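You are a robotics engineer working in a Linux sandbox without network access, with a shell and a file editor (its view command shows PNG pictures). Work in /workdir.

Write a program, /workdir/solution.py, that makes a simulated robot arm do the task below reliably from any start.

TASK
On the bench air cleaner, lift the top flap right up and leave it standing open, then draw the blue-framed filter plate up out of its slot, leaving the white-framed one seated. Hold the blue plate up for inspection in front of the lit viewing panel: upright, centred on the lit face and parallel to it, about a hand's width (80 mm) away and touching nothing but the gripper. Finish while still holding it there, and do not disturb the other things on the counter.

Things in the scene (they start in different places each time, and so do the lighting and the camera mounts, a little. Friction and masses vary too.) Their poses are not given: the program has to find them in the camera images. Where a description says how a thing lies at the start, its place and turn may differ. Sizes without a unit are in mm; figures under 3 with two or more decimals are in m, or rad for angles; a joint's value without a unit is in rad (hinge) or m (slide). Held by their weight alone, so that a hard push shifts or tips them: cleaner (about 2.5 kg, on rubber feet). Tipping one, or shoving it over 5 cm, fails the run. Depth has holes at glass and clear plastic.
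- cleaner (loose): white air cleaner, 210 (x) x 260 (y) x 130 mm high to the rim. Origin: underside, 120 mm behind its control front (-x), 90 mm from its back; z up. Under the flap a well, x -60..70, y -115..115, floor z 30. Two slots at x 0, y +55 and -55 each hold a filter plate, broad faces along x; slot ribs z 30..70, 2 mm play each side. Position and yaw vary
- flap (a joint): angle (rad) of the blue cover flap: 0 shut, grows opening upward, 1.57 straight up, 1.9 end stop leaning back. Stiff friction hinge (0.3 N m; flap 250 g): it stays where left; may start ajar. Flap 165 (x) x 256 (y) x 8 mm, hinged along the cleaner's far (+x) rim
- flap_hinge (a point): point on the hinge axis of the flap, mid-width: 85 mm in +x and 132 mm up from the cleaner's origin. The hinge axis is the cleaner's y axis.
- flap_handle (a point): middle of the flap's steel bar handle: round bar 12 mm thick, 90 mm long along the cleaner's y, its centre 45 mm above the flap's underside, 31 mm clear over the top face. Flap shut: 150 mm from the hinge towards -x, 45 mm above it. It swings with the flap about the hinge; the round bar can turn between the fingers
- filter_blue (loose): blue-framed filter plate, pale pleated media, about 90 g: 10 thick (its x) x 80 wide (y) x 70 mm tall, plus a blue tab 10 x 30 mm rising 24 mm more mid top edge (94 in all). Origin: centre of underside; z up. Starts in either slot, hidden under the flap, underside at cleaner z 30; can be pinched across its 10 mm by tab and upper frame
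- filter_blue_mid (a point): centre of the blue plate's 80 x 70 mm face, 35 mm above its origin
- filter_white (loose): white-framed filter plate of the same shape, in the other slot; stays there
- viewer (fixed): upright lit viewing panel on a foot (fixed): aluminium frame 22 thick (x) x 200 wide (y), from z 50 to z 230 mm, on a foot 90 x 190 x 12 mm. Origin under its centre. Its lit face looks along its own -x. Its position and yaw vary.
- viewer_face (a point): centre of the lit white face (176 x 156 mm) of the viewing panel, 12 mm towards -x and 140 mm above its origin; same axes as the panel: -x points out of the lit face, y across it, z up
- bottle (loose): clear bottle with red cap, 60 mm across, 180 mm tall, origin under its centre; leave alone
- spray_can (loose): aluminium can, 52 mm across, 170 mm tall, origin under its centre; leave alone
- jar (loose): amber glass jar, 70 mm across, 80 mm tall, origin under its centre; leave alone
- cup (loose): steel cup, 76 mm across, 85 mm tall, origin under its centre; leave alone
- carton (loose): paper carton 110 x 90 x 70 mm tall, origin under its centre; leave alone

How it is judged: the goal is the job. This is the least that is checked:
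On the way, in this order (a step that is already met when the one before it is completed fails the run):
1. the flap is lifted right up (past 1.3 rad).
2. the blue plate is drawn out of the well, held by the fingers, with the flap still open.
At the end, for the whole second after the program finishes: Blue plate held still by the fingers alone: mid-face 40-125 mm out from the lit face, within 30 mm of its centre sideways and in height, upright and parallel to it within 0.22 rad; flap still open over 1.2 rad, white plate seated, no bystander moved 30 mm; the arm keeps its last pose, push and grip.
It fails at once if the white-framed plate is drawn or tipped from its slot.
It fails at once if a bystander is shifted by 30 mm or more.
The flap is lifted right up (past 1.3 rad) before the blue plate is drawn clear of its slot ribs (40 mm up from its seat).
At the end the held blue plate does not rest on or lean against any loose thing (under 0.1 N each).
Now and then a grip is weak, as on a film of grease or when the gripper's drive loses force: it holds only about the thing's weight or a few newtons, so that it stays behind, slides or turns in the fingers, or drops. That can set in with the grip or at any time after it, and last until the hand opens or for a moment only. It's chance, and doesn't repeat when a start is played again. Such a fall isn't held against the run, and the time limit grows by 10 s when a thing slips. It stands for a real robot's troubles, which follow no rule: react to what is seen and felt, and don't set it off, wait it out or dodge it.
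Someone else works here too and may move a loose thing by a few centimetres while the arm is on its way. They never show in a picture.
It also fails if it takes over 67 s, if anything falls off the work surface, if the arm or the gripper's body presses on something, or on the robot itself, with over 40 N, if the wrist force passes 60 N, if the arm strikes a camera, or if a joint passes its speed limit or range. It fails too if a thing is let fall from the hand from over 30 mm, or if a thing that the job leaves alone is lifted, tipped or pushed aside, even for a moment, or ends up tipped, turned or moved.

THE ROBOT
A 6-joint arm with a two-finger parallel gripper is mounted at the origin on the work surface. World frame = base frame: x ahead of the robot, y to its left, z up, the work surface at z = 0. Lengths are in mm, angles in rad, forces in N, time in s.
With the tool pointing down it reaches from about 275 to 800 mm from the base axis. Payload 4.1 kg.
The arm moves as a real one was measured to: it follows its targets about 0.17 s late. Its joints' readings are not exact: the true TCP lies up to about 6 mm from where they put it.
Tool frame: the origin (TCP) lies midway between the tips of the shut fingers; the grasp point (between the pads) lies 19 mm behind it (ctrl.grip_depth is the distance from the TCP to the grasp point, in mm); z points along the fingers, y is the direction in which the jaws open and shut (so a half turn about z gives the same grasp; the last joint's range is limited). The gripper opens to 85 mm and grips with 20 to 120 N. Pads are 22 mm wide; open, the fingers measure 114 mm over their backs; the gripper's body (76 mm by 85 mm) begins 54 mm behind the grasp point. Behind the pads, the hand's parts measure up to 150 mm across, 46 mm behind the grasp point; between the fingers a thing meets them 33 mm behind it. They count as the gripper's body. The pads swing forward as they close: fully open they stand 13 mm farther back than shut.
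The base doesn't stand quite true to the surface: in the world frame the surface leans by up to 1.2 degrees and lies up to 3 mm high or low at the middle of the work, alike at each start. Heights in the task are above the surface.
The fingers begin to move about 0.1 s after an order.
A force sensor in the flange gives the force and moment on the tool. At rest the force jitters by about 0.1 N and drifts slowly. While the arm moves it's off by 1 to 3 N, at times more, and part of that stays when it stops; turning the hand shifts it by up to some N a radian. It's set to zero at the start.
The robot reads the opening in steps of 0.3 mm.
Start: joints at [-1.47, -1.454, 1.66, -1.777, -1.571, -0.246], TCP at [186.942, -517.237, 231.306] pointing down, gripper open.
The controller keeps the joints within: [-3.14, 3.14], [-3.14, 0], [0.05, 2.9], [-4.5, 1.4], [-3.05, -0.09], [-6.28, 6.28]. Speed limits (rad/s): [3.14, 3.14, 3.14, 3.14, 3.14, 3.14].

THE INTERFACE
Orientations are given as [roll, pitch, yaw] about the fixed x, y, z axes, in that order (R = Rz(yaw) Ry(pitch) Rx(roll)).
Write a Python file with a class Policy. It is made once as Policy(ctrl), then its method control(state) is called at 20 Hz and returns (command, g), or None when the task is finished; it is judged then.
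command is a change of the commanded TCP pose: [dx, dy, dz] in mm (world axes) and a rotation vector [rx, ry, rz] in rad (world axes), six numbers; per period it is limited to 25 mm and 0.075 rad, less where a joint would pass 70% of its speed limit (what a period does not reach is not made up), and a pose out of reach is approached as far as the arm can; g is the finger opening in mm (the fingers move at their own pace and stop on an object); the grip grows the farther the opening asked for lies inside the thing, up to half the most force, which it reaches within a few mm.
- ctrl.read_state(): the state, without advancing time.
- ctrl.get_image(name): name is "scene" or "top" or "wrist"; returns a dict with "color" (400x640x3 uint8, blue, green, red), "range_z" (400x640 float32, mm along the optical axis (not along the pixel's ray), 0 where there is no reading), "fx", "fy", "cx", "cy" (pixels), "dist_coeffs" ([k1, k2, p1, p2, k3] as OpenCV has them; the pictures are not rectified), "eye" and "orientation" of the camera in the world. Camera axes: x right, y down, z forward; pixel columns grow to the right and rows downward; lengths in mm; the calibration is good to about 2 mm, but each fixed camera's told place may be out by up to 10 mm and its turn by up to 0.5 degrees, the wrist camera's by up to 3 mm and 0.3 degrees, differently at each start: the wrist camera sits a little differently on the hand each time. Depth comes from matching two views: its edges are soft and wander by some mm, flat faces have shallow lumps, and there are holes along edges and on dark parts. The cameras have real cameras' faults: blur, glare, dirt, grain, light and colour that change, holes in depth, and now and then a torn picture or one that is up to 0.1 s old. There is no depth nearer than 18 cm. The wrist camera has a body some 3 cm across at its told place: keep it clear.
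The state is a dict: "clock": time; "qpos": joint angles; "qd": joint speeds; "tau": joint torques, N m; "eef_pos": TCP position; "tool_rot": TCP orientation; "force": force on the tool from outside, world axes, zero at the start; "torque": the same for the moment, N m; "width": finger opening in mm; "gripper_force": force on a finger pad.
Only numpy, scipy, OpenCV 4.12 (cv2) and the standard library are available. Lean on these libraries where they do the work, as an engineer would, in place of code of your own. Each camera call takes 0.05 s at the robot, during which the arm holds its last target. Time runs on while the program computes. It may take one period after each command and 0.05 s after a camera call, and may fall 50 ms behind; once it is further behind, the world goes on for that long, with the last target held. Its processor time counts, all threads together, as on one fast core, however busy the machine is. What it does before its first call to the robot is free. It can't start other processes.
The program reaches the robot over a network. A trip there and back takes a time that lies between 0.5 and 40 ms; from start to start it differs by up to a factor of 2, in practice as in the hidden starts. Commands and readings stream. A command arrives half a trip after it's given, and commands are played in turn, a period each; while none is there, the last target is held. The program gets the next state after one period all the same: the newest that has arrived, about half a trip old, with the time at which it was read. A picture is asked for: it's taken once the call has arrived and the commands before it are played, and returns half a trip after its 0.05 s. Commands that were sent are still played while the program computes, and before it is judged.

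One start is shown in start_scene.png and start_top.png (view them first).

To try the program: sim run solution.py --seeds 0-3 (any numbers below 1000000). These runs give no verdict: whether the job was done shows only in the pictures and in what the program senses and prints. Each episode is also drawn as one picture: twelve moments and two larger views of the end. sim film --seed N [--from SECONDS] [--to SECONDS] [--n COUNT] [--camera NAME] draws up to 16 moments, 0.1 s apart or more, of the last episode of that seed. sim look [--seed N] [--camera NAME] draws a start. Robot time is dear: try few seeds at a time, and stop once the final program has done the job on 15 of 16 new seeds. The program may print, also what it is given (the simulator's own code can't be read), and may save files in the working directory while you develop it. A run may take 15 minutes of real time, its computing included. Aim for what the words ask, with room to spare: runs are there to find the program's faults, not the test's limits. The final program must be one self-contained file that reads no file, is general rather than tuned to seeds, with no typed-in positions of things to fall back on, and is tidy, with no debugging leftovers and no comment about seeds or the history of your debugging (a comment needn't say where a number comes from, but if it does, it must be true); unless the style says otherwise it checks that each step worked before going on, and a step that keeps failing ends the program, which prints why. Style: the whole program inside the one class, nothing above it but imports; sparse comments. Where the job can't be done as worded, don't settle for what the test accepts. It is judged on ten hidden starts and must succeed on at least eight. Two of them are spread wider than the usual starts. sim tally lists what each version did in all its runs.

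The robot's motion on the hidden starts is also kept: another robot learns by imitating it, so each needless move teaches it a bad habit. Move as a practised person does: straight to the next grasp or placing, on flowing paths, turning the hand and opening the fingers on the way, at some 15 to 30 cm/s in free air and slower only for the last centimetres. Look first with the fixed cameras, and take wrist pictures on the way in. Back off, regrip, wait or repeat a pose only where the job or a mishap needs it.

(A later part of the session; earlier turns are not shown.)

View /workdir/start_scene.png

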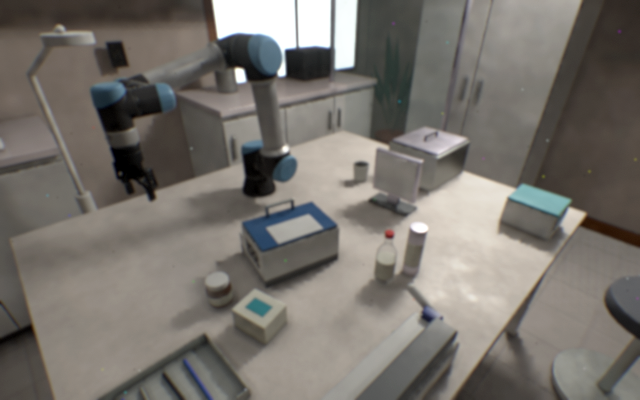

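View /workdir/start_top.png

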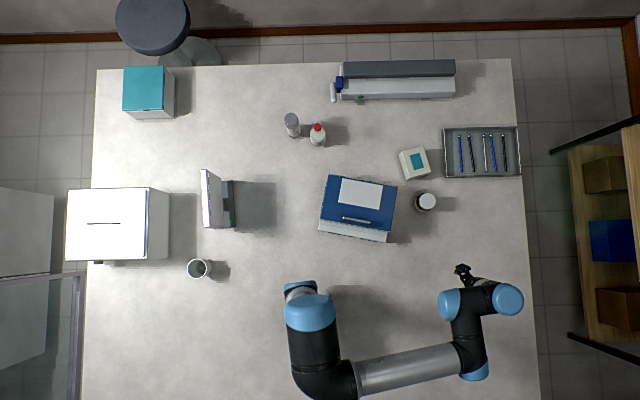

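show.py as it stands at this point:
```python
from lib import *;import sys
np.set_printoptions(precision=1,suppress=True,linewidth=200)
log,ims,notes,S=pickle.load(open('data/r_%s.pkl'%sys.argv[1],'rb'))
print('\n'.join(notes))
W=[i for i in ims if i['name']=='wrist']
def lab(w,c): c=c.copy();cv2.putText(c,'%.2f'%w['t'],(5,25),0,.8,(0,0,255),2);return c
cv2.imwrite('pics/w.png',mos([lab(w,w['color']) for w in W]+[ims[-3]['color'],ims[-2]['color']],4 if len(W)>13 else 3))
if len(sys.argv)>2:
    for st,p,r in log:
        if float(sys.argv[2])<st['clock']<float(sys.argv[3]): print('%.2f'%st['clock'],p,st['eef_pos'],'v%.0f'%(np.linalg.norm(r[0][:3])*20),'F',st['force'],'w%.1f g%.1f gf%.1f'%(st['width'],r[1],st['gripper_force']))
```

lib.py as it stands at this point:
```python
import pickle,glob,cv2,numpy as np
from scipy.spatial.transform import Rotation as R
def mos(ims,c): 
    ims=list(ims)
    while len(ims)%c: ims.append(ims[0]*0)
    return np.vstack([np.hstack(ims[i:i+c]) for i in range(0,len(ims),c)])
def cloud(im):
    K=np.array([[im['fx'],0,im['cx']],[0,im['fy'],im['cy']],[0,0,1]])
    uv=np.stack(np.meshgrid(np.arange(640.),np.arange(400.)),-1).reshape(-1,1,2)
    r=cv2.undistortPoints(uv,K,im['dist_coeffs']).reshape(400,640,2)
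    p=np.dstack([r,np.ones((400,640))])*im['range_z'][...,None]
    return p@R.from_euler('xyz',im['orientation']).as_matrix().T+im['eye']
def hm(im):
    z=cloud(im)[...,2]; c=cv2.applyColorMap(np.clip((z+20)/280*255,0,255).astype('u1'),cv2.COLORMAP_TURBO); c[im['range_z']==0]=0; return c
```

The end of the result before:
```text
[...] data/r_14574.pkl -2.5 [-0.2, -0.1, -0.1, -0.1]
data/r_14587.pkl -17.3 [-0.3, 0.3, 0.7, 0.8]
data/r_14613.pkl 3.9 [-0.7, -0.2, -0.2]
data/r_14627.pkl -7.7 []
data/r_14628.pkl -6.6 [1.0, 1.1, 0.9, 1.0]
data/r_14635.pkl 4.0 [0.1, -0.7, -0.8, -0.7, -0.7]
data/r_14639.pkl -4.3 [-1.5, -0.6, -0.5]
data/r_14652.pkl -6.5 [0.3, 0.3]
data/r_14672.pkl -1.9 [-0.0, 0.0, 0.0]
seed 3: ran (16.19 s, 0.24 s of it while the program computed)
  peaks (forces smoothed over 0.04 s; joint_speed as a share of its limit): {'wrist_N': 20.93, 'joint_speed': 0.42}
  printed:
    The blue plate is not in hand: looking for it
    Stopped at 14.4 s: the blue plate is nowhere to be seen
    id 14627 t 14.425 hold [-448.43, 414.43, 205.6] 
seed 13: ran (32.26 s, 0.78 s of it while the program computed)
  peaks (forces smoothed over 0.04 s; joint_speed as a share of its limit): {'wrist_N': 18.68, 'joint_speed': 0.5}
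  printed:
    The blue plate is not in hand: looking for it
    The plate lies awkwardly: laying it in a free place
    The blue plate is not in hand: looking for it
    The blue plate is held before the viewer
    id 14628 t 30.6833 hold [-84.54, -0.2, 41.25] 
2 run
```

```bash
cd /workdir; cp $(ls -t pics/film_*_13.png | head -1) pics/a.png; python3 show.py 14628 | grep -E 'loose|pick' | cut -c1-200; python3 show.py 14627 | tail -14 | cut -c1-200; python3 -c "
from lib import *
log,ims,notes,S=pickle.load(open('data/r_14627.pkl','rb'));print([(i['name'],i['t']) for i in ims[-11:]]);cv2.imwrite('pics/b.png',mos([i['color'] for i in ims[-9:]],3))"
```

View /workdir/pics/a.png

View /workdir/pics/b.png

```text
11.89 find_loose_plate [470.71, 214.86, 12.88, -0.95, -1.56, -0.51] 152ms
11.89 plan_pick None 48ms
11.89 plan_pick [{'frame': [0.78, 0.0, 88.0, 0.0, 1.17, 3.14], 'thickness': 30, 'opening': 46, 'square': False}, {'start': [439.89, 269.12, 277.44], 'via': None, 'cut': 100, 'leave': 0, 'enter': 0, 't
14.08 find_loose_plate [469.45, 215.87, 12.54, -0.11, -1.57, -1.36] 20ms
23.22 find_loose_plate [517.55, 212.13, 12.55, 0.21, -1.57, -2.52] 224ms
23.22 plan_pick [{'frame': [4.76, 0.0, 76.0, 3.14, 0.72, 0.0], 'thickness': 30, 'opening': 46, 'square': False}, {'start': [581.68, 278.11, 277.44], 'via': None, 'cut': 100, 'leave': 0, 'enter': 0, 't
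24.80 find_loose_plate [516.26, 212.14, 12.99, -1.04, -1.57, -1.29] 12ms
1.74 fit_flap [544.06, -222.79, 7.48, 0.05, 0.07] 40ms
2.03 fit_flap [544.39, -223.23, 7.52, 0.04, 0.07] 31ms
2.33 fit_flap [544.79, -222.38, 7.47, 0.04, 0.07] 28ms
5.33 fit_seated_plate [543.02, -166.36, 35.89, 0.05] 12ms
6.38 fit_seated_plate [541.28, -165.65, 35.94, 0.06] 6ms
6.97 fit_seated_plate [542.31, -166.2, 36.3, 0.05] 12ms
8.06 plan_hold [[627.64, 327.46, 161.8, 3.14, 0.0, -2.45], 25.91] 2ms
8.06 plan_route {'start': [542.31, -166.2, 95.94], 'via': None, 'cut': 100, 'leave': 109.539, 'enter': 0, 'turning': [109.539, 0.85], 'height': 245.483} 21ms
11.01 fit_seated_plate None 4ms
11.01 find_loose_plate None 160ms
11.35 fit_seated_plate None 3ms
11.35 find_loose_plate None 163ms
14.43 fit_seated_plate None 0ms
14.43 find_loose_plate None 3ms
[('wrist', 6.375), ('wrist', 6.9667), ('wrist', 11.0083), ('wrist', 11.35), ('scene', 11.35), ('top', 11.35), ('wrist', 14.425), ('scene', 14.425), ('scene', 14.425), ('top', 14.425), ('wrist', 14.425)]
```

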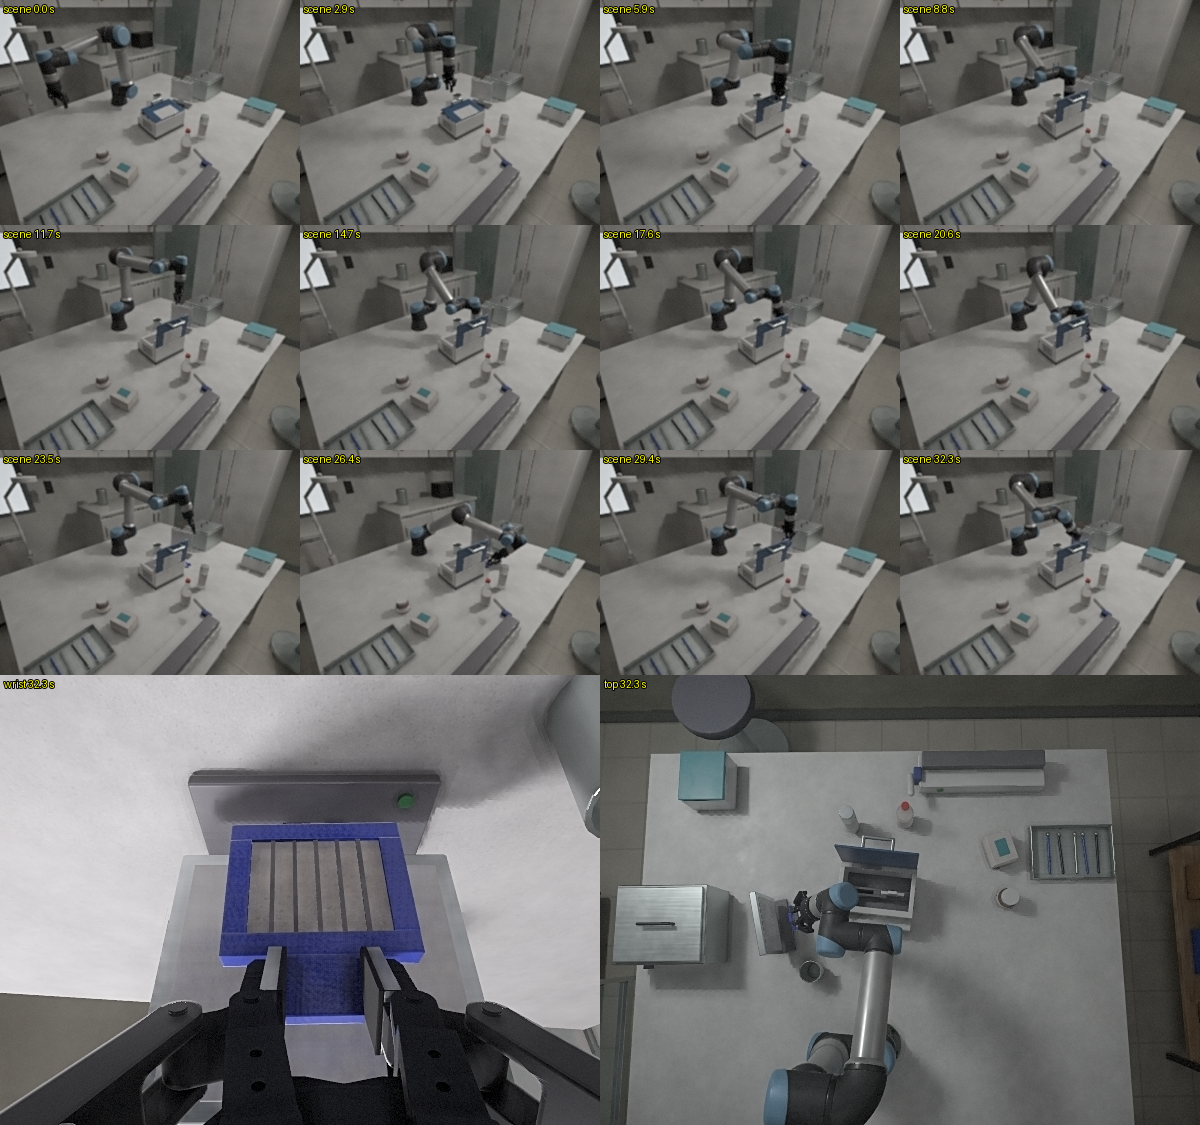

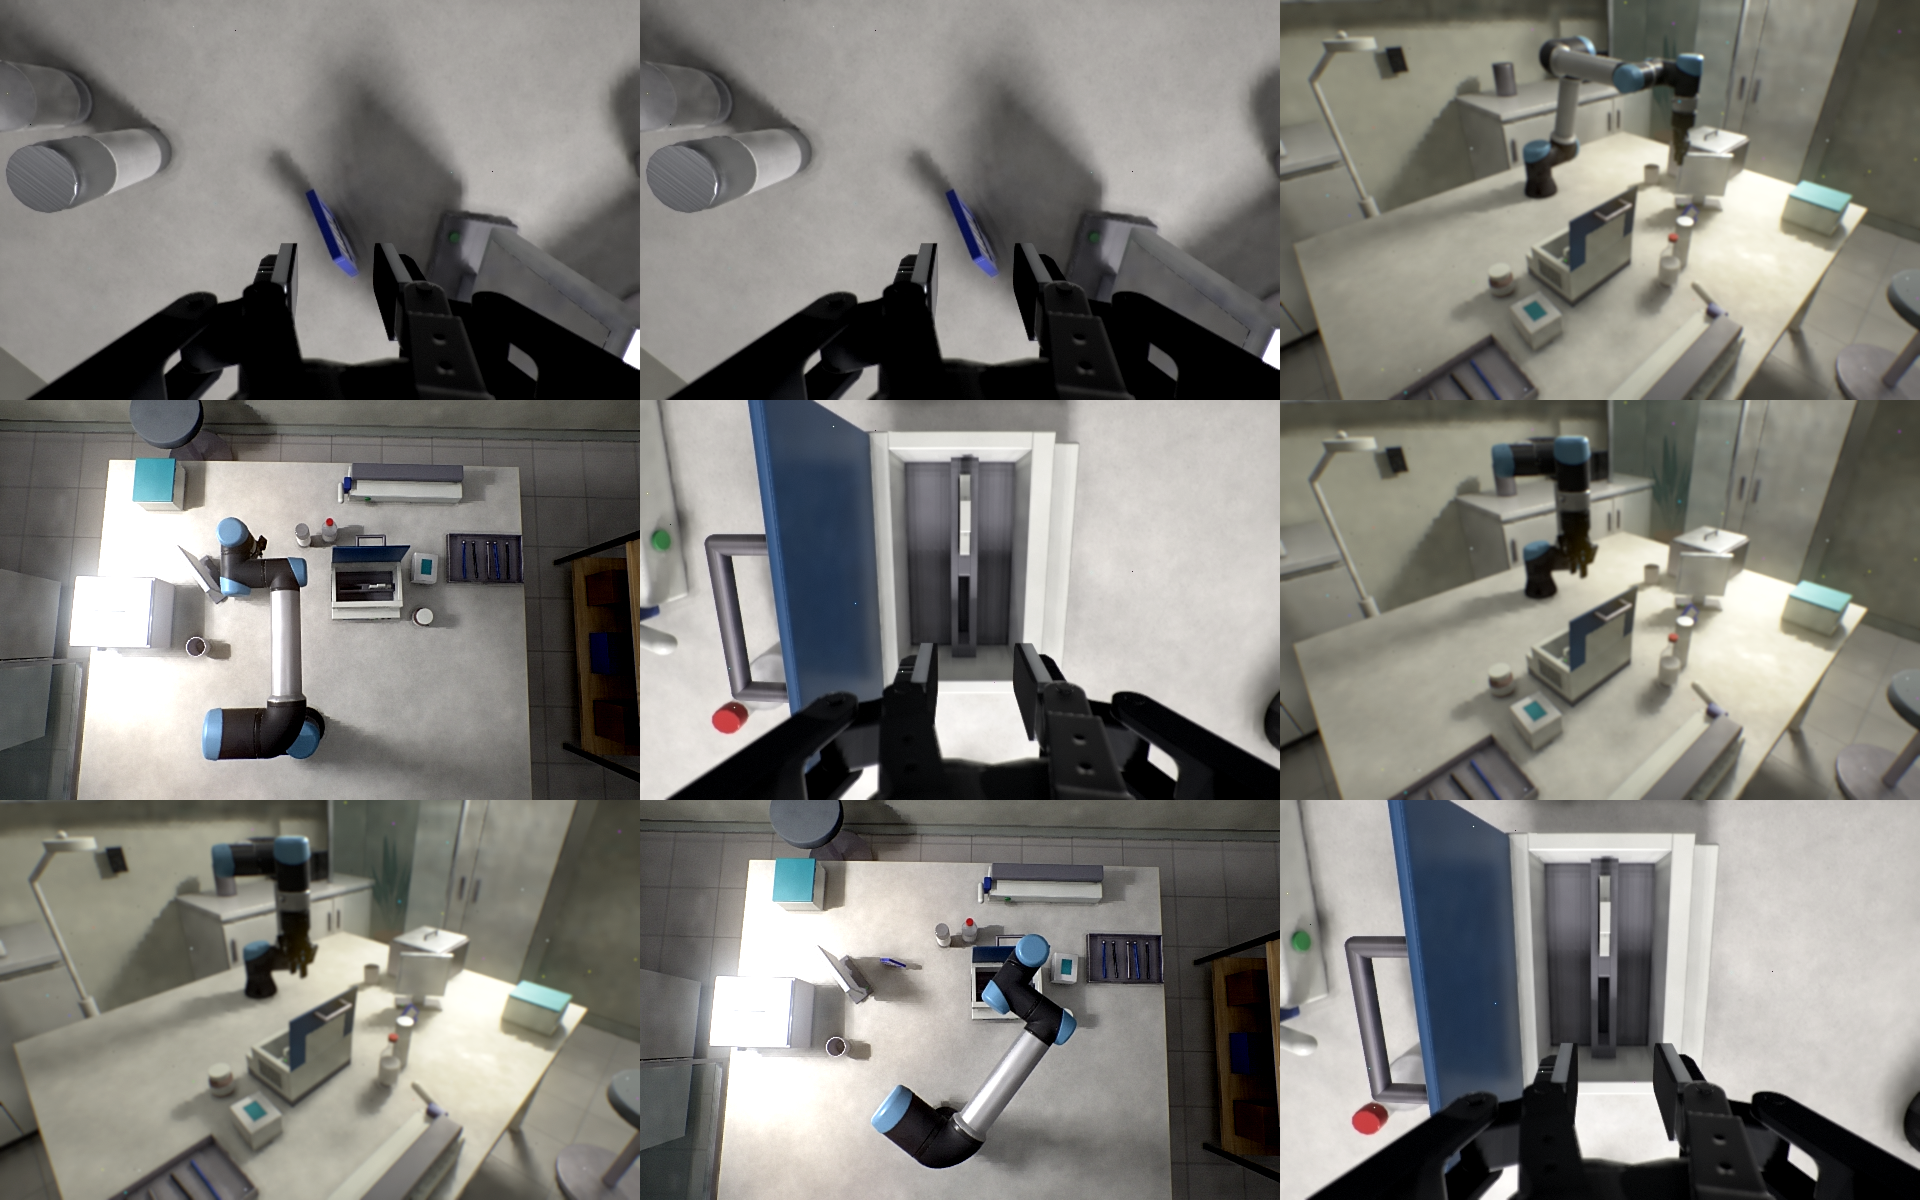

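```bash
cd /workdir; sed -n 1,330p solution.py
```

```bash
cd /workdir; sed -n '655,$p' solution.py; awk 'length>125' solution.py | wc -l; wc -l solution.py; python3 -m pyflakes solution.py
```

```text
from itertools import product
from types import SimpleNamespace

import cv2
import numpy as np
from scipy.ndimage import gaussian_filter1d
from scipy.optimize import least_squares
from scipy.spatial.distance import cdist
from scipy.spatial.transform import Rotation


class Policy:
    """Opens the cleaner's flap, draws the blue plate and holds it before the viewer.

    Lengths are in mm. The cleaner's and the lit face's poses are [x, y, z, yaw];
    the plate's and the hand's are 4 x 4 frames.
    """

    DT = 0.05
    SPEED, CREEP, ACCEL, TURN_RATE = 260.0, 75.0, 750.0, 1.1
    TRIES = 5
    UP = np.array([0.0, 0.0, 1.0])
    WEIGHT = np.array([1, 1, 1, 1000, 1000, 1000])
    JOINT_RANGE = np.array([[-3.1, -3.1, 0.1, -4.45, -2.9, -6.2], [3.1, -0.05, 2.8, 1.35, -0.25, 6.2]])
    HINGE = np.array([85.0, 0.0, 132.0])
    HANDLE = np.array([150.0, 0.0, 45.0])
    FLAP_OPEN, FLAP_CLEAR = 1.66, 1.5
    BAR_DEPTH = 15.0
    PINCH_HEIGHT, PIVOT = 60.0, 15.0

    class Failed(Exception):
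        pass

    def __init__(self, ctrl):
        cv2.setNumThreads(1)
        self.ctrl = ctrl
        self.rays = {}
        self.sightings = {"flap": [], "plate": [], "viewer": []}
        self.grip = 85.0
        self.slot = 0.0
        self.steps = self.job()

    def control(self, state):
        self.state = state
        try:
            return next(self.steps, None)
        except self.Failed as reason:
            print(f"Stopped at {state['clock']:.1f} s: {reason}")
            return None

    # The job

    def job(self):
        self.survey()
        for _ in range(self.TRIES):
            yield from self.open_flap()
            reached = yield from self.reach_into_well()
            if self.angle > self.FLAP_CLEAR:
                break
            print("The flap does not stand clear of the well: lifting it further")
            yield from self.rise_to(self.cleaner[2] + 340)
        else:
            raise self.Failed("the flap does not stay open")
        for _ in range(self.TRIES):
            if reached and (yield from self.take_plate()):
                print("The blue plate is held before the viewer")
                return
            print("The blue plate is not in hand: looking for it")
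            reached = yield from self.reach_lost_plate()
        raise self.Failed("the blue plate could not be taken and held")

    def survey(self):
        self.tool = self.frame(self.state["eef_pos"], Rotation.from_euler("xyz", self.state["tool_rot"]))
        self.joints = self.solve_joints(self.tool, np.array(self.state["qpos"]))[0]
        wrist = self.look("wrist")
        self.mount = {"eye": (wrist.eye - self.tool[:3, 3]) @ self.tool[:3, :3], "axes": self.tool[:3, :3].T @ wrist.axes}
        for _ in range(self.TRIES):
            top, scene = self.look("top"), self.look("scene")
            cleaner = self.find_cleaner(top)
            viewers = [v for v in (self.find_viewer(view, scene.eye) for view in (top, scene)) if v is not None]
            if cleaner is not None and viewers:
                break
        else:
            raise self.Failed("the fixed cameras do not show both the cleaner and the viewer")
        self.cleaner, self.angle = cleaner[:4], cleaner[4]
        self.viewer = np.mean(viewers, axis=0) if np.linalg.norm(viewers[-1] - viewers[0]) < 50 else viewers[0]
        self.bystanders = self.find_bystanders(top)

    def open_flap(self):
        def route():
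            goal = self.hand_down(self.handle_tcp(), self.cleaner[3])
            above = np.r_[goal[:2, 3], max(goal[2, 3] + 100, start[2])]
            return [(above, 120, above[2] - goal[2, 3] - 40)], goal

        for _ in range(self.TRIES):
            start = self.tool[:3, 3]
            self.grip = 40 - 10 * self.angle
            if (yield from self.glide(route, self.watch_flap, (200, 130, 75), need="flap")):
                rest = self.state["force"].copy()
                if (yield from self.close(11, 10.5)) and (yield from self.swing_flap(rest)):
                    self.grip = 23
                    yield from self.hold(2)
                    return
            print("The handle is not in hand: taking it again")
            self.grip = max(26, self.state["width"])
            yield from self.hold(3)
            yield from self.rise_to(self.tool[2, 3] + 60)
            self.sightings["flap"].clear()
            self.watch_flap()
        raise self.Failed("the flap could not be lifted")

    def swing_flap(self, rest):
        """Carry the handle round the hinge, giving way to any force that is not along the arc."""
        radius = np.linalg.norm(self.HANDLE)
        give = self.tool[:3, 3] - self.handle_tcp()
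        speed, settled = 0.0, 0
        while settled < 3:
            force = self.state["force"] - rest
            if self.state["gripper_force"] < 0.1 or self.state["width"] > 18 or np.linalg.norm(force) > 38:
                yield self.command(self.frame(self.state["eef_pos"], self.tool))
                return False
            left = (self.FLAP_OPEN - self.angle) * radius
            speed = min(speed + 400 * self.DT, 170, np.sqrt(800 * max(left, 0)) + 5)
            self.angle = min(self.angle + speed * self.DT / radius, self.FLAP_OPEN)
            settled += self.angle == self.FLAP_OPEN
            _, axes = self.flap_frame(self.cleaner, self.angle)
            outward = self.HANDLE @ axes / radius
            for axis in (outward, axes[1]):
                give += axis * np.clip(0.04 * (force @ axis - np.clip(force @ axis, -4, 4)), -1, 1)
            lag = outward * (speed / 150) ** 2  # the lagging arm cuts inside the arc
            yield self.command(self.frame(self.handle_tcp() + give + lag, self.tool))
        return True

    def reach_into_well(self):
        """From the handle, up over the standing flap and down onto the blue plate's tab."""
        start, height = self.tool[:3, 3], self.cleaner[2] + 337
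        self.plate = self.upright(self.cleaner + [0, 0, 30, 0])
        self.watch_well(self.look("wrist"))
        self.grasp = min(self.grasps()[:2], key=lambda g: np.linalg.norm(self.turn(self.tool, self.plate @ g.frame)))

        def route():
            if self.state["eef_pos"][2] > height - 40:
                self.grip = self.grasp.opening
            goal = self.plate @ self.grasp.frame
            return [(np.r_[start[:2], height], 35, 50), (np.r_[goal[:2, 3], height], 80, 120)], goal

        def watch():
            view = self.look("wrist")
            self.watch_well(view)
            self.angle = self.flap_angle(view, self.cleaner, lowest=3) or self.angle

        return (yield from self.glide(route, watch, (245, 110), need="plate", stop=lambda: self.angle <= self.FLAP_CLEAR))

    def take_plate(self):
        """Grip the plate and present it; a grip that gives way at lift-off is taken afresh."""
        pick = self.tool
        for _ in range(3):
            if not (yield from self.close(self.grasp.thickness, 0)):
                return False
            self.held, self.tilt = np.linalg.inv(self.grasp.frame), 0.0
            self.hold_pose, gap = self.plan_hold(self.grasp, self.held)
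            way = self.plan_route(self.hold_pose, self.body(self.grasp.thickness, self.held), gap, leave=self.exit_leg())
            if way is None:
                raise self.Failed("there is no clear way from the plate to the viewer")

            def weak_at_seat():
                return self.state["gripper_force"] < 15 and np.linalg.norm(self.state["eef_pos"] - pick[:3, 3]) < 12

            if (yield from self.glide(lambda: (self.corners(way, self.hold_pose), self.hold_pose), self.watch_hold,
                                      (170, 95), turning=way.turning, ease=40,
                                      stop=lambda: weak_at_seat() or not self.holding())):
                return (yield from self.settle_hold())
            if not weak_at_seat():
                if not self.holding():
                    return False
                print("The plate met something: planning the way again")
                yield from self.rise_to(self.tool[2, 3] + 25)
                continue
            print("The grip is weak: taking the plate again")
            self.grip = self.grasp.opening
            yield from self.hold(2)
            yield from self.glide(lambda: ([], pick))
        if self.holding():
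            raise self.Failed("the plate keeps meeting something on its way")
        return False

    def settle_hold(self):
        """Check the plate in the fingers before the viewer, and make up for any sliding."""
        for _ in range(2 * self.TRIES):
            yield from self.hold(5)
            if not self.holding():
                return False
            self.watch_hold()
            if (np.linalg.norm(self.hold_pose[:3, 3] - self.state["eef_pos"]) < 9
                    and np.linalg.norm(self.turn(self.tool, self.hold_pose)) < 0.07):
                yield from self.hold(1)
                return self.holding()
            yield from self.glide(lambda: ([], self.hold_pose), stop=lambda: not self.holding())
        raise self.Failed("the plate does not come to rest before the viewer")

    def search_plate(self):
        """Find the plate from above: where it was lost, else where a fixed camera sees its blue, else in the well."""
        lost = np.array(self.state["eef_pos"])
        in_well = (abs(self.to_local(self.cleaner, lost)[:2]) < [25, 90]).all()
        self.grip = self.grasp.opening
        yield from self.hold(3)
        yield from self.rise_to(self.cleaner[2] + (215 if in_well else 270))
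        for hint in (None, None, "scene", "top", "well", "scene"):
            if hint:
                spot = self.cleaner[:3] if hint == "well" else self.plate_points(self.look(hint), lost, 350)
                if not len(spot):
                    continue
                camera_above = np.r_[np.atleast_2d(spot).mean(axis=0)[:2], self.cleaner[2] + 335]
                yield from self.rise_to(camera_above[2])
                yield from self.glide(lambda: ([], self.hand_down(camera_above, self.cleaner[3])), creep=0)
            yield from self.hold(4)
            view = self.look("wrist")
            self.sightings["plate"].clear()
            if self.watch_well(view):
                return
            self.plate = self.find_loose_plate(view, lost)
            if self.plate is not None:
                return
        raise self.Failed("the blue plate is nowhere to be seen")

    def reach_lost_plate(self):
        """Go to a grasp on the lost plate, first laying it elsewhere if no grasp fit for presenting it has room."""
        yield from self.search_plate()
        wanted = self.presentable()
        pick = self.plan_pick(wanted)
        if pick:
            return (yield from self.reach_plate(*pick))
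        pick = self.plan_pick([grasp for grasp in self.grasps() if grasp.thickness > 10])
        if pick is None:
            raise self.Failed("the blue plate lies where the hand cannot take it")
        print("The plate lies awkwardly: laying it in a free place")
        if (yield from self.reach_plate(*pick)) and (yield from self.close(self.grasp.thickness, 0)):
            self.held = np.linalg.inv(self.grasp.frame)
            goal = self.frame([0, 0, 9], np.eye(3)) @ self.plan_rest(wanted) @ self.grasp.frame
            way = self.plan_route(goal, self.body(self.grasp.thickness, self.held), 5, leave=self.exit_leg())
            if way is None:
                raise self.Failed("there is no clear way to a free place for the plate")
            if (yield from self.glide(lambda: (self.corners(way, goal), goal), turning=way.turning, ease=40,
                                      stop=lambda: not self.holding())):
                yield from self.touch_down()
        return False

    def reach_plate(self, grasp, way):
        self.grasp, self.grip = grasp, grasp.opening
        lying = grasp.thickness > 10

        def route():
            goal = self.frame([0, 0, 4 * lying], np.eye(3)) @ self.plate @ grasp.frame
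            return self.corners(way, goal), goal

        def watch():
            view = self.look("wrist")
            if not self.watch_well(view):
                plate = self.find_loose_plate(view, self.plate[:3, 3], self.plate)
                self.plate = self.plate if plate is None else plate

        if not (yield from self.glide(route, watch, (110,), turning=way.turning)):
            return False
        if lying:
            yield from self.touch_down()
        return True

    def touch_down(self):
        """Feel for the surface below and stop just above it."""
        yield from self.hold(5)
        rest = self.state["force"][2]
        for _ in range(36):
            if self.state["force"][2] - rest > 3:
                yield self.command(self.frame(self.state["eef_pos"] + 2 * self.UP, self.tool))
                break
            yield self.command(self.frame(self.tool[:3, 3] - 0.4 * self.UP, self.tool))

    def holding(self):
        return self.state["width"] > self.grasp.thickness - 4

    # Keeping the estimates up to date

    def sighted(self, name, pose):
        """Record a sighting; the estimate is the median of those that agree with it."""
        self.sightings[name].append(pose)
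        return np.median([p for p in self.sightings[name] if np.linalg.norm((p - pose)[:2]) < 10], axis=0)

    def watch_flap(self):
        for _ in range(2):
            found = self.fit_flap(self.look("wrist"), self.cleaner)
            if found is None:
                return
            jumped = len(self.sightings["flap"]) > 0 and np.linalg.norm(found[:3] - self.cleaner[:3]) > 10
            found = self.sighted("flap", found)
            self.cleaner, self.angle = found[:4], found[4]
            if not jumped:
                return

    def watch_well(self, view):
        """Follow the seated plate, and the cleaner with it; False if the plate is not seen in its slot."""
        found = self.fit_seated_plate(view)
        if found is not None and self.sightings["plate"] and np.linalg.norm(found[:2] - self.plate[:2, 3]) > 10:
            self.sighted("plate", found)
            found = self.fit_seated_plate(self.look("wrist"))
        if found is None:
            return False
        found = self.sighted("plate", found)
        self.plate = self.upright(found)
        self.slot = np.copysign(55, self.to_local(self.cleaner, found[:3])[1])
        origin = self.to_world(found, [0, -self.slot, 0])[:2]
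        if np.linalg.norm(origin - self.cleaner[:2]) > 9:
            self.cleaner = np.r_[origin, self.cleaner[2], found[3]]
        return True

    def watch_hold(self):
        view = self.look("wrist")
        viewer = self.fit_viewer(view, self.viewer)
        if viewer is not None:
            self.viewer = self.sighted("viewer", viewer)
        slip = self.fit_held_plate(view) if self.grasp.square and self.holding() else None
        if slip:
            slide, tilt = (0, 0) if slip[0] < 9 and abs(slip[1]) < 0.07 else slip
            self.tilt += np.clip(tilt - self.tilt, -0.12, 0.12)  # one picture alone is not trusted with more
            turned = Rotation.from_rotvec([0, self.tilt, 0])
            moved = self.frame([0, 0, slide - self.PIVOT] + turned.apply([0, 0, self.PIVOT]), turned)
            self.held = moved @ np.linalg.inv(self.grasp.frame)
        self.hold_pose = self.plan_hold(self.grasp, self.held)[0]

    # Planning
```

```text
    @staticmethod
    def turn(start, goal, near=None):
        """Rotation vector from one frame to another; close to a half turn it keeps to the sense of near."""
        turn = Rotation.from_matrix(goal[:3, :3] @ start[:3, :3].T).as_rotvec()
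        if near is not None and turn @ near < -4:
            turn *= 1 - 2 * np.pi / np.linalg.norm(turn)
        return turn

    @staticmethod
    def box_distance(local, half):
        x, y, z = np.moveaxis(abs(local) - half, -1, 0)
        return np.sqrt(x.clip(0) ** 2 + y.clip(0) ** 2 + z.clip(0) ** 2) + np.minimum(np.maximum(np.maximum(x, y), z), 0)

    def upright(self, pose):
        return self.frame(pose[:3], self.rz(pose[3]))

    @staticmethod
    def rz(yaw):
        c, s = np.cos(yaw), np.sin(yaw)
        return np.array([[c, -s, 0], [s, c, 0], [0, 0, 1]])

    def to_world(self, pose, points):
        return np.asarray(points, float) @ self.rz(pose[3]).T + pose[:3]

    def to_local(self, pose, points):
        return (points - pose[:3]) @ self.rz(pose[3])

    def flap_frame(self, pose, angle):
        """Hinge point and rows: hinge to free edge, along the hinge, out of the top face."""
        c, s = np.cos(angle), np.sin(angle)
        return self.to_world(pose, self.HINGE), np.array([[-c, 0, s], [0, 1, 0], [s, 0, c]]) @ self.rz(pose[3]).T

    # Perception

    def look(self, name):
        im = self.ctrl.get_image(name)
        step = 2 if name == "wrist" else 1
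        lens = np.array([[im["fx"], 0, im["cx"]], [0, im["fy"], im["cy"]], [0, 0, 1]])
        if name not in self.rays:
            grid = cv2.initInverseRectificationMap(lens, im["dist_coeffs"], None, np.eye(3), (640, 400), cv2.CV_32FC1)
            self.rays[name] = np.dstack([*grid, np.ones((400, 640), np.float32)])[::step, ::step].copy()
        axes = Rotation.from_euler("xyz", im["orientation"]).as_matrix()
        depth = im["range_z"][::step, ::step]
        xyz = (self.rays[name] * np.where(depth > 0, depth, np.nan)[..., None]) @ axes.T + im["eye"]
        b, g, r = cv2.split(cv2.blur(im["color"], (3, 3)).astype(np.float32))
        blue = (b - r) / (b + r + 20)
        lit = blue[::8, ::8][g[::8, ::8] > 40]
        blue -= np.clip(np.percentile(lit, 30), -0.15, 0.15) if lit.size else 0
        hand = np.zeros((400, 640), np.uint8)
        if name == "wrist":
            hand[235:] = im["range_z"][235:] == 0
            hand = cv2.dilate(cv2.morphologyEx(hand, cv2.MORPH_OPEN, np.ones((9, 9))), np.ones((9, 9)))
        return SimpleNamespace(xyz=xyz, depth=depth, blue=blue, is_blue=((blue > 0.2) & (b > 1.15 * g))[::step, ::step],
                               color=im["color"], hand=hand, eye=np.array(im["eye"]), axes=axes, lens=lens, dist=im["dist_coeffs"])

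    @staticmethod
    def project(view, points):
        cam = (points - view.eye) @ view.axes
        x, y = np.moveaxis(np.clip(cam[..., :2] / np.maximum(cam[..., 2:], 1), -1.2, 1.2), -1, 0)
        k1, k2, p1, p2, k3 = view.dist
        r2 = x * x + y * y
        radial = 1 + r2 * (k1 + r2 * (k2 + r2 * k3))
        u = view.lens[0, 0] * (x * radial + 2 * p1 * x * y + p2 * (r2 + 2 * x * x)) + view.lens[0, 2]
        v = view.lens[1, 1] * (y * radial + 2 * p2 * x * y + p1 * (r2 + 2 * y * y)) + view.lens[1, 2]
        return u.astype(np.float32), v.astype(np.float32)

    @staticmethod
    def thin(points, count):
        return points[::max(1, len(points) // count)]

    @staticmethod
    def fit_plane(points, gates):
        """Coefficients of z = a x + b y + c, dropping outliers at each gate."""
        rows = np.c_[points[:, :2], np.ones(len(points))]
        plane = np.array([0, 0, np.median(points[:, 2])])
        for gate in gates:
            near = abs(rows @ plane - points[:, 2]) < gate
            plane = np.linalg.lstsq(rows[near], points[near, 2], rcond=None)[0]
        return plane

    def level(self, view):
        """A fixed camera's points with z measured from the work surface, and that surface's plane."""
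        p = view.xyz[::4, ::4].reshape(-1, 3)
        plane = self.fit_plane(p[(abs(p[:, 2]) < 45) & (np.hypot(p[:, 0], p[:, 1]) < 900)], (30, 12, 7))
        flat = view.xyz.copy()
        flat[..., 2] -= flat[..., 0] * plane[0] + flat[..., 1] * plane[1] + plane[2]
        return flat, plane

    @staticmethod
    def blobs(mask, least):
        count, labels, stats, _ = cv2.connectedComponentsWithStats(mask.astype(np.uint8))
        return [labels == i for i in range(1, count) if stats[i, cv2.CC_STAT_AREA] >= least]

    @staticmethod
    def rectangle(points):
        """Centre, short side, long side and direction of the short side of the enclosing rectangle."""
        centre, (a, b), turn = cv2.minAreaRect(points[:, :2].astype(np.float32))
        return np.array(centre), min(a, b), max(a, b), np.radians(turn if a < b else turn + 90)

    def find_cleaner(self, view):
        flat, table = self.level(view)
        raised = (flat[..., 2] > 118) & (flat[..., 2] < 225) & (np.hypot(flat[..., 0], flat[..., 1]) > 220)
        for seed in sorted(self.blobs(raised & view.is_blue, 150), key=np.count_nonzero, reverse=True):
            a, b, c = self.fit_plane(flat[seed], (40, 12, 7))
            face = raised & (abs(flat[..., 2] - a * flat[..., 0] - b * flat[..., 1] - c) < 10)
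            face = cv2.morphologyEx(face.astype(np.uint8) | seed, cv2.MORPH_CLOSE, np.ones((3, 3)))
            for blob in self.blobs(cv2.morphologyEx(face, cv2.MORPH_OPEN, np.ones((7, 7))), 600):
                if not (blob & seed).any():
                    continue
                centre, short, long, yaw = self.rectangle(flat[blob & raised])
                if abs(short - 165) > 40 or abs(long - 256) > 45:
                    continue
                pose = np.r_[centre, 0, yaw]
                local = self.to_local(pose, flat[(flat[..., 2] > 60) & (flat[..., 2] < 115)])
                ledge = local[(abs(local[:, 1]) < 110) & (abs(abs(local[:, 0]) - 108) < 12), 0]
                if (ledge > 0).sum() > (ledge < 0).sum():
                    yaw += np.pi
                pose = np.r_[centre, table @ np.r_[centre, 1], np.angle(np.exp(1j * yaw))]
                refined = self.fit_flap(view, pose)
                return np.r_[pose, self.flap_angle(view, pose) or 0] if refined is None else refined
        return None

    def flap_angle(self, view, pose, lowest=-25):
        """The commonest angle about the hinge among the blue points that the flap could sweep."""
        p = self.to_local(pose, view.xyz[view.is_blue]) - self.HINGE
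        p = p[(abs(p[:, 1]) < 130) & (p[:, 2] > lowest)]
        radius = np.hypot(p[:, 0], p[:, 2])
        swept = (radius > 50) & (radius < 165)
        angles = np.arctan2(p[swept, 2], -p[swept, 0])
        x, _, z = self.to_local(pose, view.eye) - self.HINGE
        angles -= (angles < np.arctan2(z, -x)) * 8 / radius[swept]
        counts, edges = np.histogram(angles, 120, (-0.4, 2.0))
        if counts.sum() < 150:
            return None
        return edges[gaussian_filter1d(counts.astype(float), 1.5).argmax()] + 0.01

    def flap_edges(self, view, pose, angle, reach):
        """Points where the flap's blue ends, with the flap axis and coordinate each should have."""
        hinge, axes = self.flap_frame(pose, angle)
        eye = axes @ (view.eye - hinge)
        beside_label = np.r_[np.linspace(-118, -88, 8), np.linspace(88, 118, 8)]
        along_side = np.linspace(15, 150, 16)
        offsets = np.arange(-reach, reach + 1.0)
        inset = 0.7 + 0.002 * np.linalg.norm(eye)  # blur makes the dark flap look smaller
        found = []
        for axis, edge, sign, spots in ((0, 165, 1, beside_label), (0, 0, -1, beside_label),
                                        (1, 128, 1, along_side), (1, -128, -1, along_side)):
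            strip = np.zeros((len(spots), len(offsets), 3))
            strip[..., axis] = edge + sign * offsets
            strip[..., 1 - axis] = spots[:, None]
            strip[..., 2] = 0 if sign * (eye[axis] - edge) > 0 else 8
            strip = strip @ axes + hinge
            u, v = self.project(view, strip)
            blue = cv2.remap(view.blue, u, v, cv2.INTER_LINEAR, borderMode=cv2.BORDER_REPLICATE)
            hidden = cv2.remap(view.hand, u, v, cv2.INTER_NEAREST, borderValue=1)
            drop = -gaussian_filter1d(blue, 1.5, axis=1, order=1)
            drop[cv2.dilate(hidden, np.ones((1, 7))) > 0] = 0
            for row, at in enumerate(drop.argmax(axis=1)):
                if drop[row, at] > 0.018 and 0 < at < 2 * reach and drop[row, at - 1] and drop[row, at + 1]:
                    found.append([*strip[row, at], axis, edge - sign * inset])
        return np.array(found).reshape(-1, 5)

    def fit_flap(self, view, pose):
        """Cleaner pose and flap angle from the flap's face in depth and its outline in colour."""
        angle = self.flap_angle(view, pose)
        if angle is None:
            return None
        cloud = self.thin(view.xyz[view.depth > 0], 12000 if view.hand.any() else 10 ** 6)
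        guess = np.r_[pose, angle]
        for reach, gate in ((60, 20), (20, 8), (7, 6)):
            hinge, axes = self.flap_frame(guess, guess[4])
            local = (cloud - hinge) @ axes.T
            face = self.thin(cloud[(abs(local - [82, 0, 8]) < [72, 118, gate]).all(axis=1)], 200)
            edges = self.flap_edges(view, guess, guess[4], reach)
            if len(face) < 50 or len(edges) < 12:
                return None
            which = edges[:, 3].astype(int)

            def misfit(q, start=guess):
                hinge, axes = self.flap_frame(q, q[4])
                return np.r_[((edges[:, :3] - hinge) * axes[which]).sum(axis=1) - edges[:, 4],
                             0.5 * ((face - hinge) @ axes[2] - 8), (q - start) * [0.02, 0.02, 0.02, 2, 2]]

            fit = least_squares(misfit, guess, loss="soft_l1", x_scale=[1, 1, 1, 0.01, 0.01], max_nfev=12)
            guess = fit.x
        good = abs(fit.fun[:len(edges)]) < 2.5
        if good[which == 0].sum() < 6 or good.sum() < 14:
            return None
        return guess

    def find_viewer(self, view, facing):
        """Pose of the lit face: the one thin wall, 200 mm long, whose top is 230 mm up."""
        flat, table = self.level(view)
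        spread = cv2.morphologyEx(np.where(view.depth > 0, view.depth, 0), cv2.MORPH_GRADIENT, np.ones((2, 2)))
        p = flat[(flat[..., 2] > 207) & (abs(flat[..., :2]) < 999).all(axis=-1) & (spread < 40)]
        cells = ((p[:, :2] + 1000) / 5).astype(int)
        grid = np.zeros((400, 400), np.uint8)
        grid[cells[:, 0], cells[:, 1]] = 1
        best = None
        for blob in self.blobs(cv2.dilate(grid, np.ones((4, 4))), 150):
            ridge = p[blob[cells[:, 0], cells[:, 1]]]
            along = cv2.fitLine(ridge[:, :2].astype(np.float32), cv2.DIST_HUBER, 0, 0.01, 0.01).ravel()
            pose = np.r_[along[2:], 0, np.arctan2(along[0], -along[1])]
            low, high = np.percentile(self.to_local(pose, ridge), [2, 98], axis=0)
            cost = abs(high[1] - low[1] - 190) + abs(high[2] - 230) + 2 * max(high[0] - low[0] - 35, 0)
            if cost < 55 and (best is None or cost < best[0]):
                best = cost, self.to_world(pose, (low + high) / 2)[:2], pose[3]
        if best is None:
            return None
        cost, centre, yaw = best
        if (facing[:2] - centre) @ [np.cos(yaw), np.sin(yaw)] > 0:
            yaw += np.pi
        pose = np.r_[centre, table @ np.r_[centre, 1], yaw]
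        pose[:3] = self.to_world(pose, [-12, 0, 140])
        refined = self.fit_viewer(view, pose)
        return pose if refined is None else refined

    def fit_viewer(self, view, pose):
        """Refine the lit face's pose on its depth points."""
        cloud = view.xyz[(abs(view.xyz[..., 2] - pose[2]) < 75)]
        cloud = self.thin(cloud[(abs(self.to_local(pose, cloud)[:, :2]) < [35, 140]).all(axis=1)], 4000)
        if len(cloud) < 150 or self.to_local(pose, view.eye)[0] > -30:
            return None
        pose = pose.copy()
        for gate in (30, 12, 6, 4):
            local = self.to_local(pose, cloud)
            face = local[(abs(local[:, 0]) < gate) & (abs(local[:, 1]) < 125)]
            if len(face) < 100:
                return None
            slope, offset = np.polyfit(face[:, 1], face[:, 0], 1)
            pose = np.r_[self.to_world(pose, [offset, 0, 0]), pose[3] - np.arctan(slope)]
        low, high = np.percentile(face[:, 1], [1, 99])
        if high - low < 100:
            return None
        shift = (low + high) / 2 if high - low > 185 else np.clip(0, high - 98, low + 98)
        pose[:3] = self.to_world(pose, [0, shift, 0])
        around = self.to_local(pose, view.xyz[::4, ::4].reshape(-1, 3))
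        low = around[(abs(around - [-50, 0, -140]) < [150, 180, 25]).all(axis=1), 2]
        if len(low) > 100:  # the work surface is the lowest thing around
            pose[2] += np.median(low[low < np.percentile(low, 5) + 7]) + 140
        return pose

    def find_bystanders(self, view):
        """Generous boxes round everything else that stands on the surface."""
        flat = self.level(view)[0][::2, ::2]
        radius = np.hypot(flat[..., 0], flat[..., 1])
        tall = (flat[..., 2] > 40) & (flat[..., 2] < 205) & (radius > 250) & (radius < 1000) & (flat[..., 0] > 0)
        p = flat[tall]
        tall[tall] = ((abs(self.to_local(self.cleaner, p)[:, :2] - [-15, 0]) > [125, 150]).any(axis=1)
                      & (abs(self.to_local(self.viewer, p)[:, :2] - [12, 0]) > [45, 130]).any(axis=1))
        boxes = []
        for blob in self.blobs(tall, 7):
            centre, short, long, yaw = self.rectangle(flat[blob])
            half = np.maximum([short / 2, long / 2, 0], [30, 30, flat[blob][:, 2].max()]) + 10
            boxes.append((np.r_[centre, self.cleaner[2]], self.rz(yaw).T, half))
        return boxes

    def plate_distance(self, local):
        return np.minimum(self.box_distance(local - [0, 0, 35], [5, 40, 35]),
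                          self.box_distance(local - [0, 0, 77], [5, 15, 17]))

    def plate_points(self, view, around, within):
        """The largest cluster of points of the plate's blue, which has less green in it than the flap's."""
        step = view.color.shape[0] // view.depth.shape[0]
        b, g, r = view.color[::step, ::step][view.is_blue].astype(float).T
        p = view.xyz[view.is_blue][g - r < 0.28 * (b - r)]
        p = p[(np.linalg.norm((p - around)[:, :2], axis=1) < within) & (p[:, 2] < self.cleaner[2] + 170)]
        hinge, axes = self.flap_frame(self.cleaner, self.angle)
        p = self.thin(p[self.box_distance((p - hinge) @ axes.T - [82, 0, 4], [83, 128, 4]) > 10], 300)
        if len(p) < 12:
            return p[:0]
        near = cdist(p, p) < 75
        return p[cdist(p, p[near[near.sum(axis=1).argmax()]].mean(axis=0)[None])[:, 0] < 75]

    def fit_seated_plate(self, view):
        """Pose of the blue plate if it stands in its slot."""
        p = self.plate_points(view, self.cleaner[:3], 160)
        p = p[(abs(self.to_local(self.cleaner, p) - [0, 0, 88]) < [60, 160, 60]).all(axis=1)]
        if len(p) < 40:
            return None
        guess = np.r_[np.median(p[:, :2], axis=0), self.cleaner[2] + 30, self.cleaner[3]]
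        fit = least_squares(lambda q: np.r_[self.plate_distance(self.to_local(q, p)), (q - guess) * [0.3, 0.1, 1, 40]],
                            guess, loss="soft_l1", x_scale=[1, 1, 1, 0.02], max_nfev=15)
        fits = abs(fit.fun[:len(p)]) < 3
        tab = fits & (self.to_local(fit.x, p)[:, 2] > 88)
        return fit.x if fits.mean() > 0.65 and tab.sum() > 8 and abs(fit.x[2] - guess[2]) < 8 else None

    def find_loose_plate(self, view, around, guess=None):
        """Frame of the blue plate however it lies."""
        p = self.plate_points(view, around, 300)
        if len(p) < 60:
            return None
        guesses = [guess]
        if guess is None:
            middle = p.mean(axis=0)
            long, _, normal = np.linalg.svd(p - middle, full_matrices=False)[2]
            guesses = []
            for x in (normal, np.cross(long, self.UP) / np.linalg.norm(np.cross(long, self.UP))):
                x = x * np.sign(x @ (view.eye - middle))
                basis = np.array([long, np.cross(x, long)])
                centre, _, _, spin = self.rectangle((p - middle) @ basis.T)
                for quarter in spin + np.arange(4) * np.pi / 2:
                    z = [np.cos(quarter), np.sin(quarter)] @ basis
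                    guesses.append(self.frame(middle + centre @ basis - 5 * x - 47 * z, np.column_stack([x, np.cross(z, x), z])))

        def moved(start, q):
            return start @ self.frame(q[:3], Rotation.from_rotvec(q[3:] / 50))

        def misfit(q, start):
            return np.r_[self.plate_distance(self.apply(np.linalg.inv(moved(start, q)), p)), 0.1 * q]

        def seen_through(plate):
            points = self.apply(plate, [*product((0,), (-35, -18, 0, 18, 35), (5, 35, 65)), *product((0,), (-9, 0, 9), (80, 89))])
            u, v = self.project(view, points)
            depth = cv2.remap(view.depth, u / 2, v / 2, cv2.INTER_NEAREST).ravel()
            return np.mean(depth > (points - view.eye) @ view.axes[:, 2] + 14)

        fits = [(least_squares(misfit, np.zeros(6), loss="soft_l1", args=(start,), max_nfev=15), start) for start in guesses]
        fit, start = min(fits, key=lambda pair: pair[0].cost / len(p) + 3 * seen_through(moved(pair[1], pair[0].x)))
        plate = moved(start, fit.x)
        on_plate = self.apply(np.linalg.inv(plate), p[abs(fit.fun[:len(p)]) < 3])
        if len(on_plate) < 0.7 * len(p) or np.ptp(on_plate[:, 1]) < 55 or (on_plate[:, 2] > 78).sum() < 5:
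            return None
        return plate if seen_through(plate) < 0.25 else None

    def fit_held_plate(self, view):
        """How far the pinched plate has slid and turned, from the rows where its two ends show."""
        camera = SimpleNamespace(**{**vars(view), **self.mount})
        column, tip = (int(x[0]) for x in self.project(camera, np.array([[11.0, 0, 0]])))
        tone = np.sqrt(cv2.blur(view.color[:, column - 50:column + 51], (2, 5)).astype(np.float32))
        edges = np.linalg.norm(np.gradient(tone, axis=1), axis=2)
        profile = edges[tip - 50:tip - 20].mean(axis=0)
        middle, _ = max(product(range(36, 65), range(10, 16)), key=lambda m: min(profile[m[0] - m[1]], profile[m[0] + m[1]]))
        both = np.minimum(edges[:, middle - 17:middle - 6].max(axis=1), edges[:, middle + 2:middle + 16].max(axis=1))
        blue = view.blue[:, column + middle - 56:column + middle - 47].mean(axis=1)
        beside = view.blue[:, [column + middle - 72, column + middle - 28]].mean(axis=1)
        solid = np.minimum(both - 0.22, 4 * (blue - beside - 0.02))
        near = tip - 30 - np.cumsum(solid[tip - 30:tip - 170:-1].clip(-0.2, 0.07)).argmax()
        far = tip + 55 + np.cumsum((blue[tip + 55:] - 0.12).clip(-0.1, 0.1)).argmax()

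        slide, tilt = (grid.reshape(-1, 1) for grid in np.meshgrid(np.arange(-6.0, 33), np.arange(-0.5, 0.51, 0.02)))
        x, z = np.array([(40, 0), (40, 70), (-15, 94), (-40, 70)]).T
        z = self.PINCH_HEIGHT + self.PIVOT - z
        x, z = x * np.cos(tilt) + z * np.sin(tilt), z * np.cos(tilt) - x * np.sin(tilt) - self.PIVOT + slide
        rows = self.project(camera, np.stack([x, 0 * x, z], axis=-1))[1]
        misfit = np.hypot(rows.min(axis=1) - near, rows.max(axis=1) - far)
        best = (misfit + 10 * abs(tilt[:, 0])).argmin()
        return (slide[best, 0], tilt[best, 0]) if misfit[best] < 6 else None
5
1002 solution.py
```

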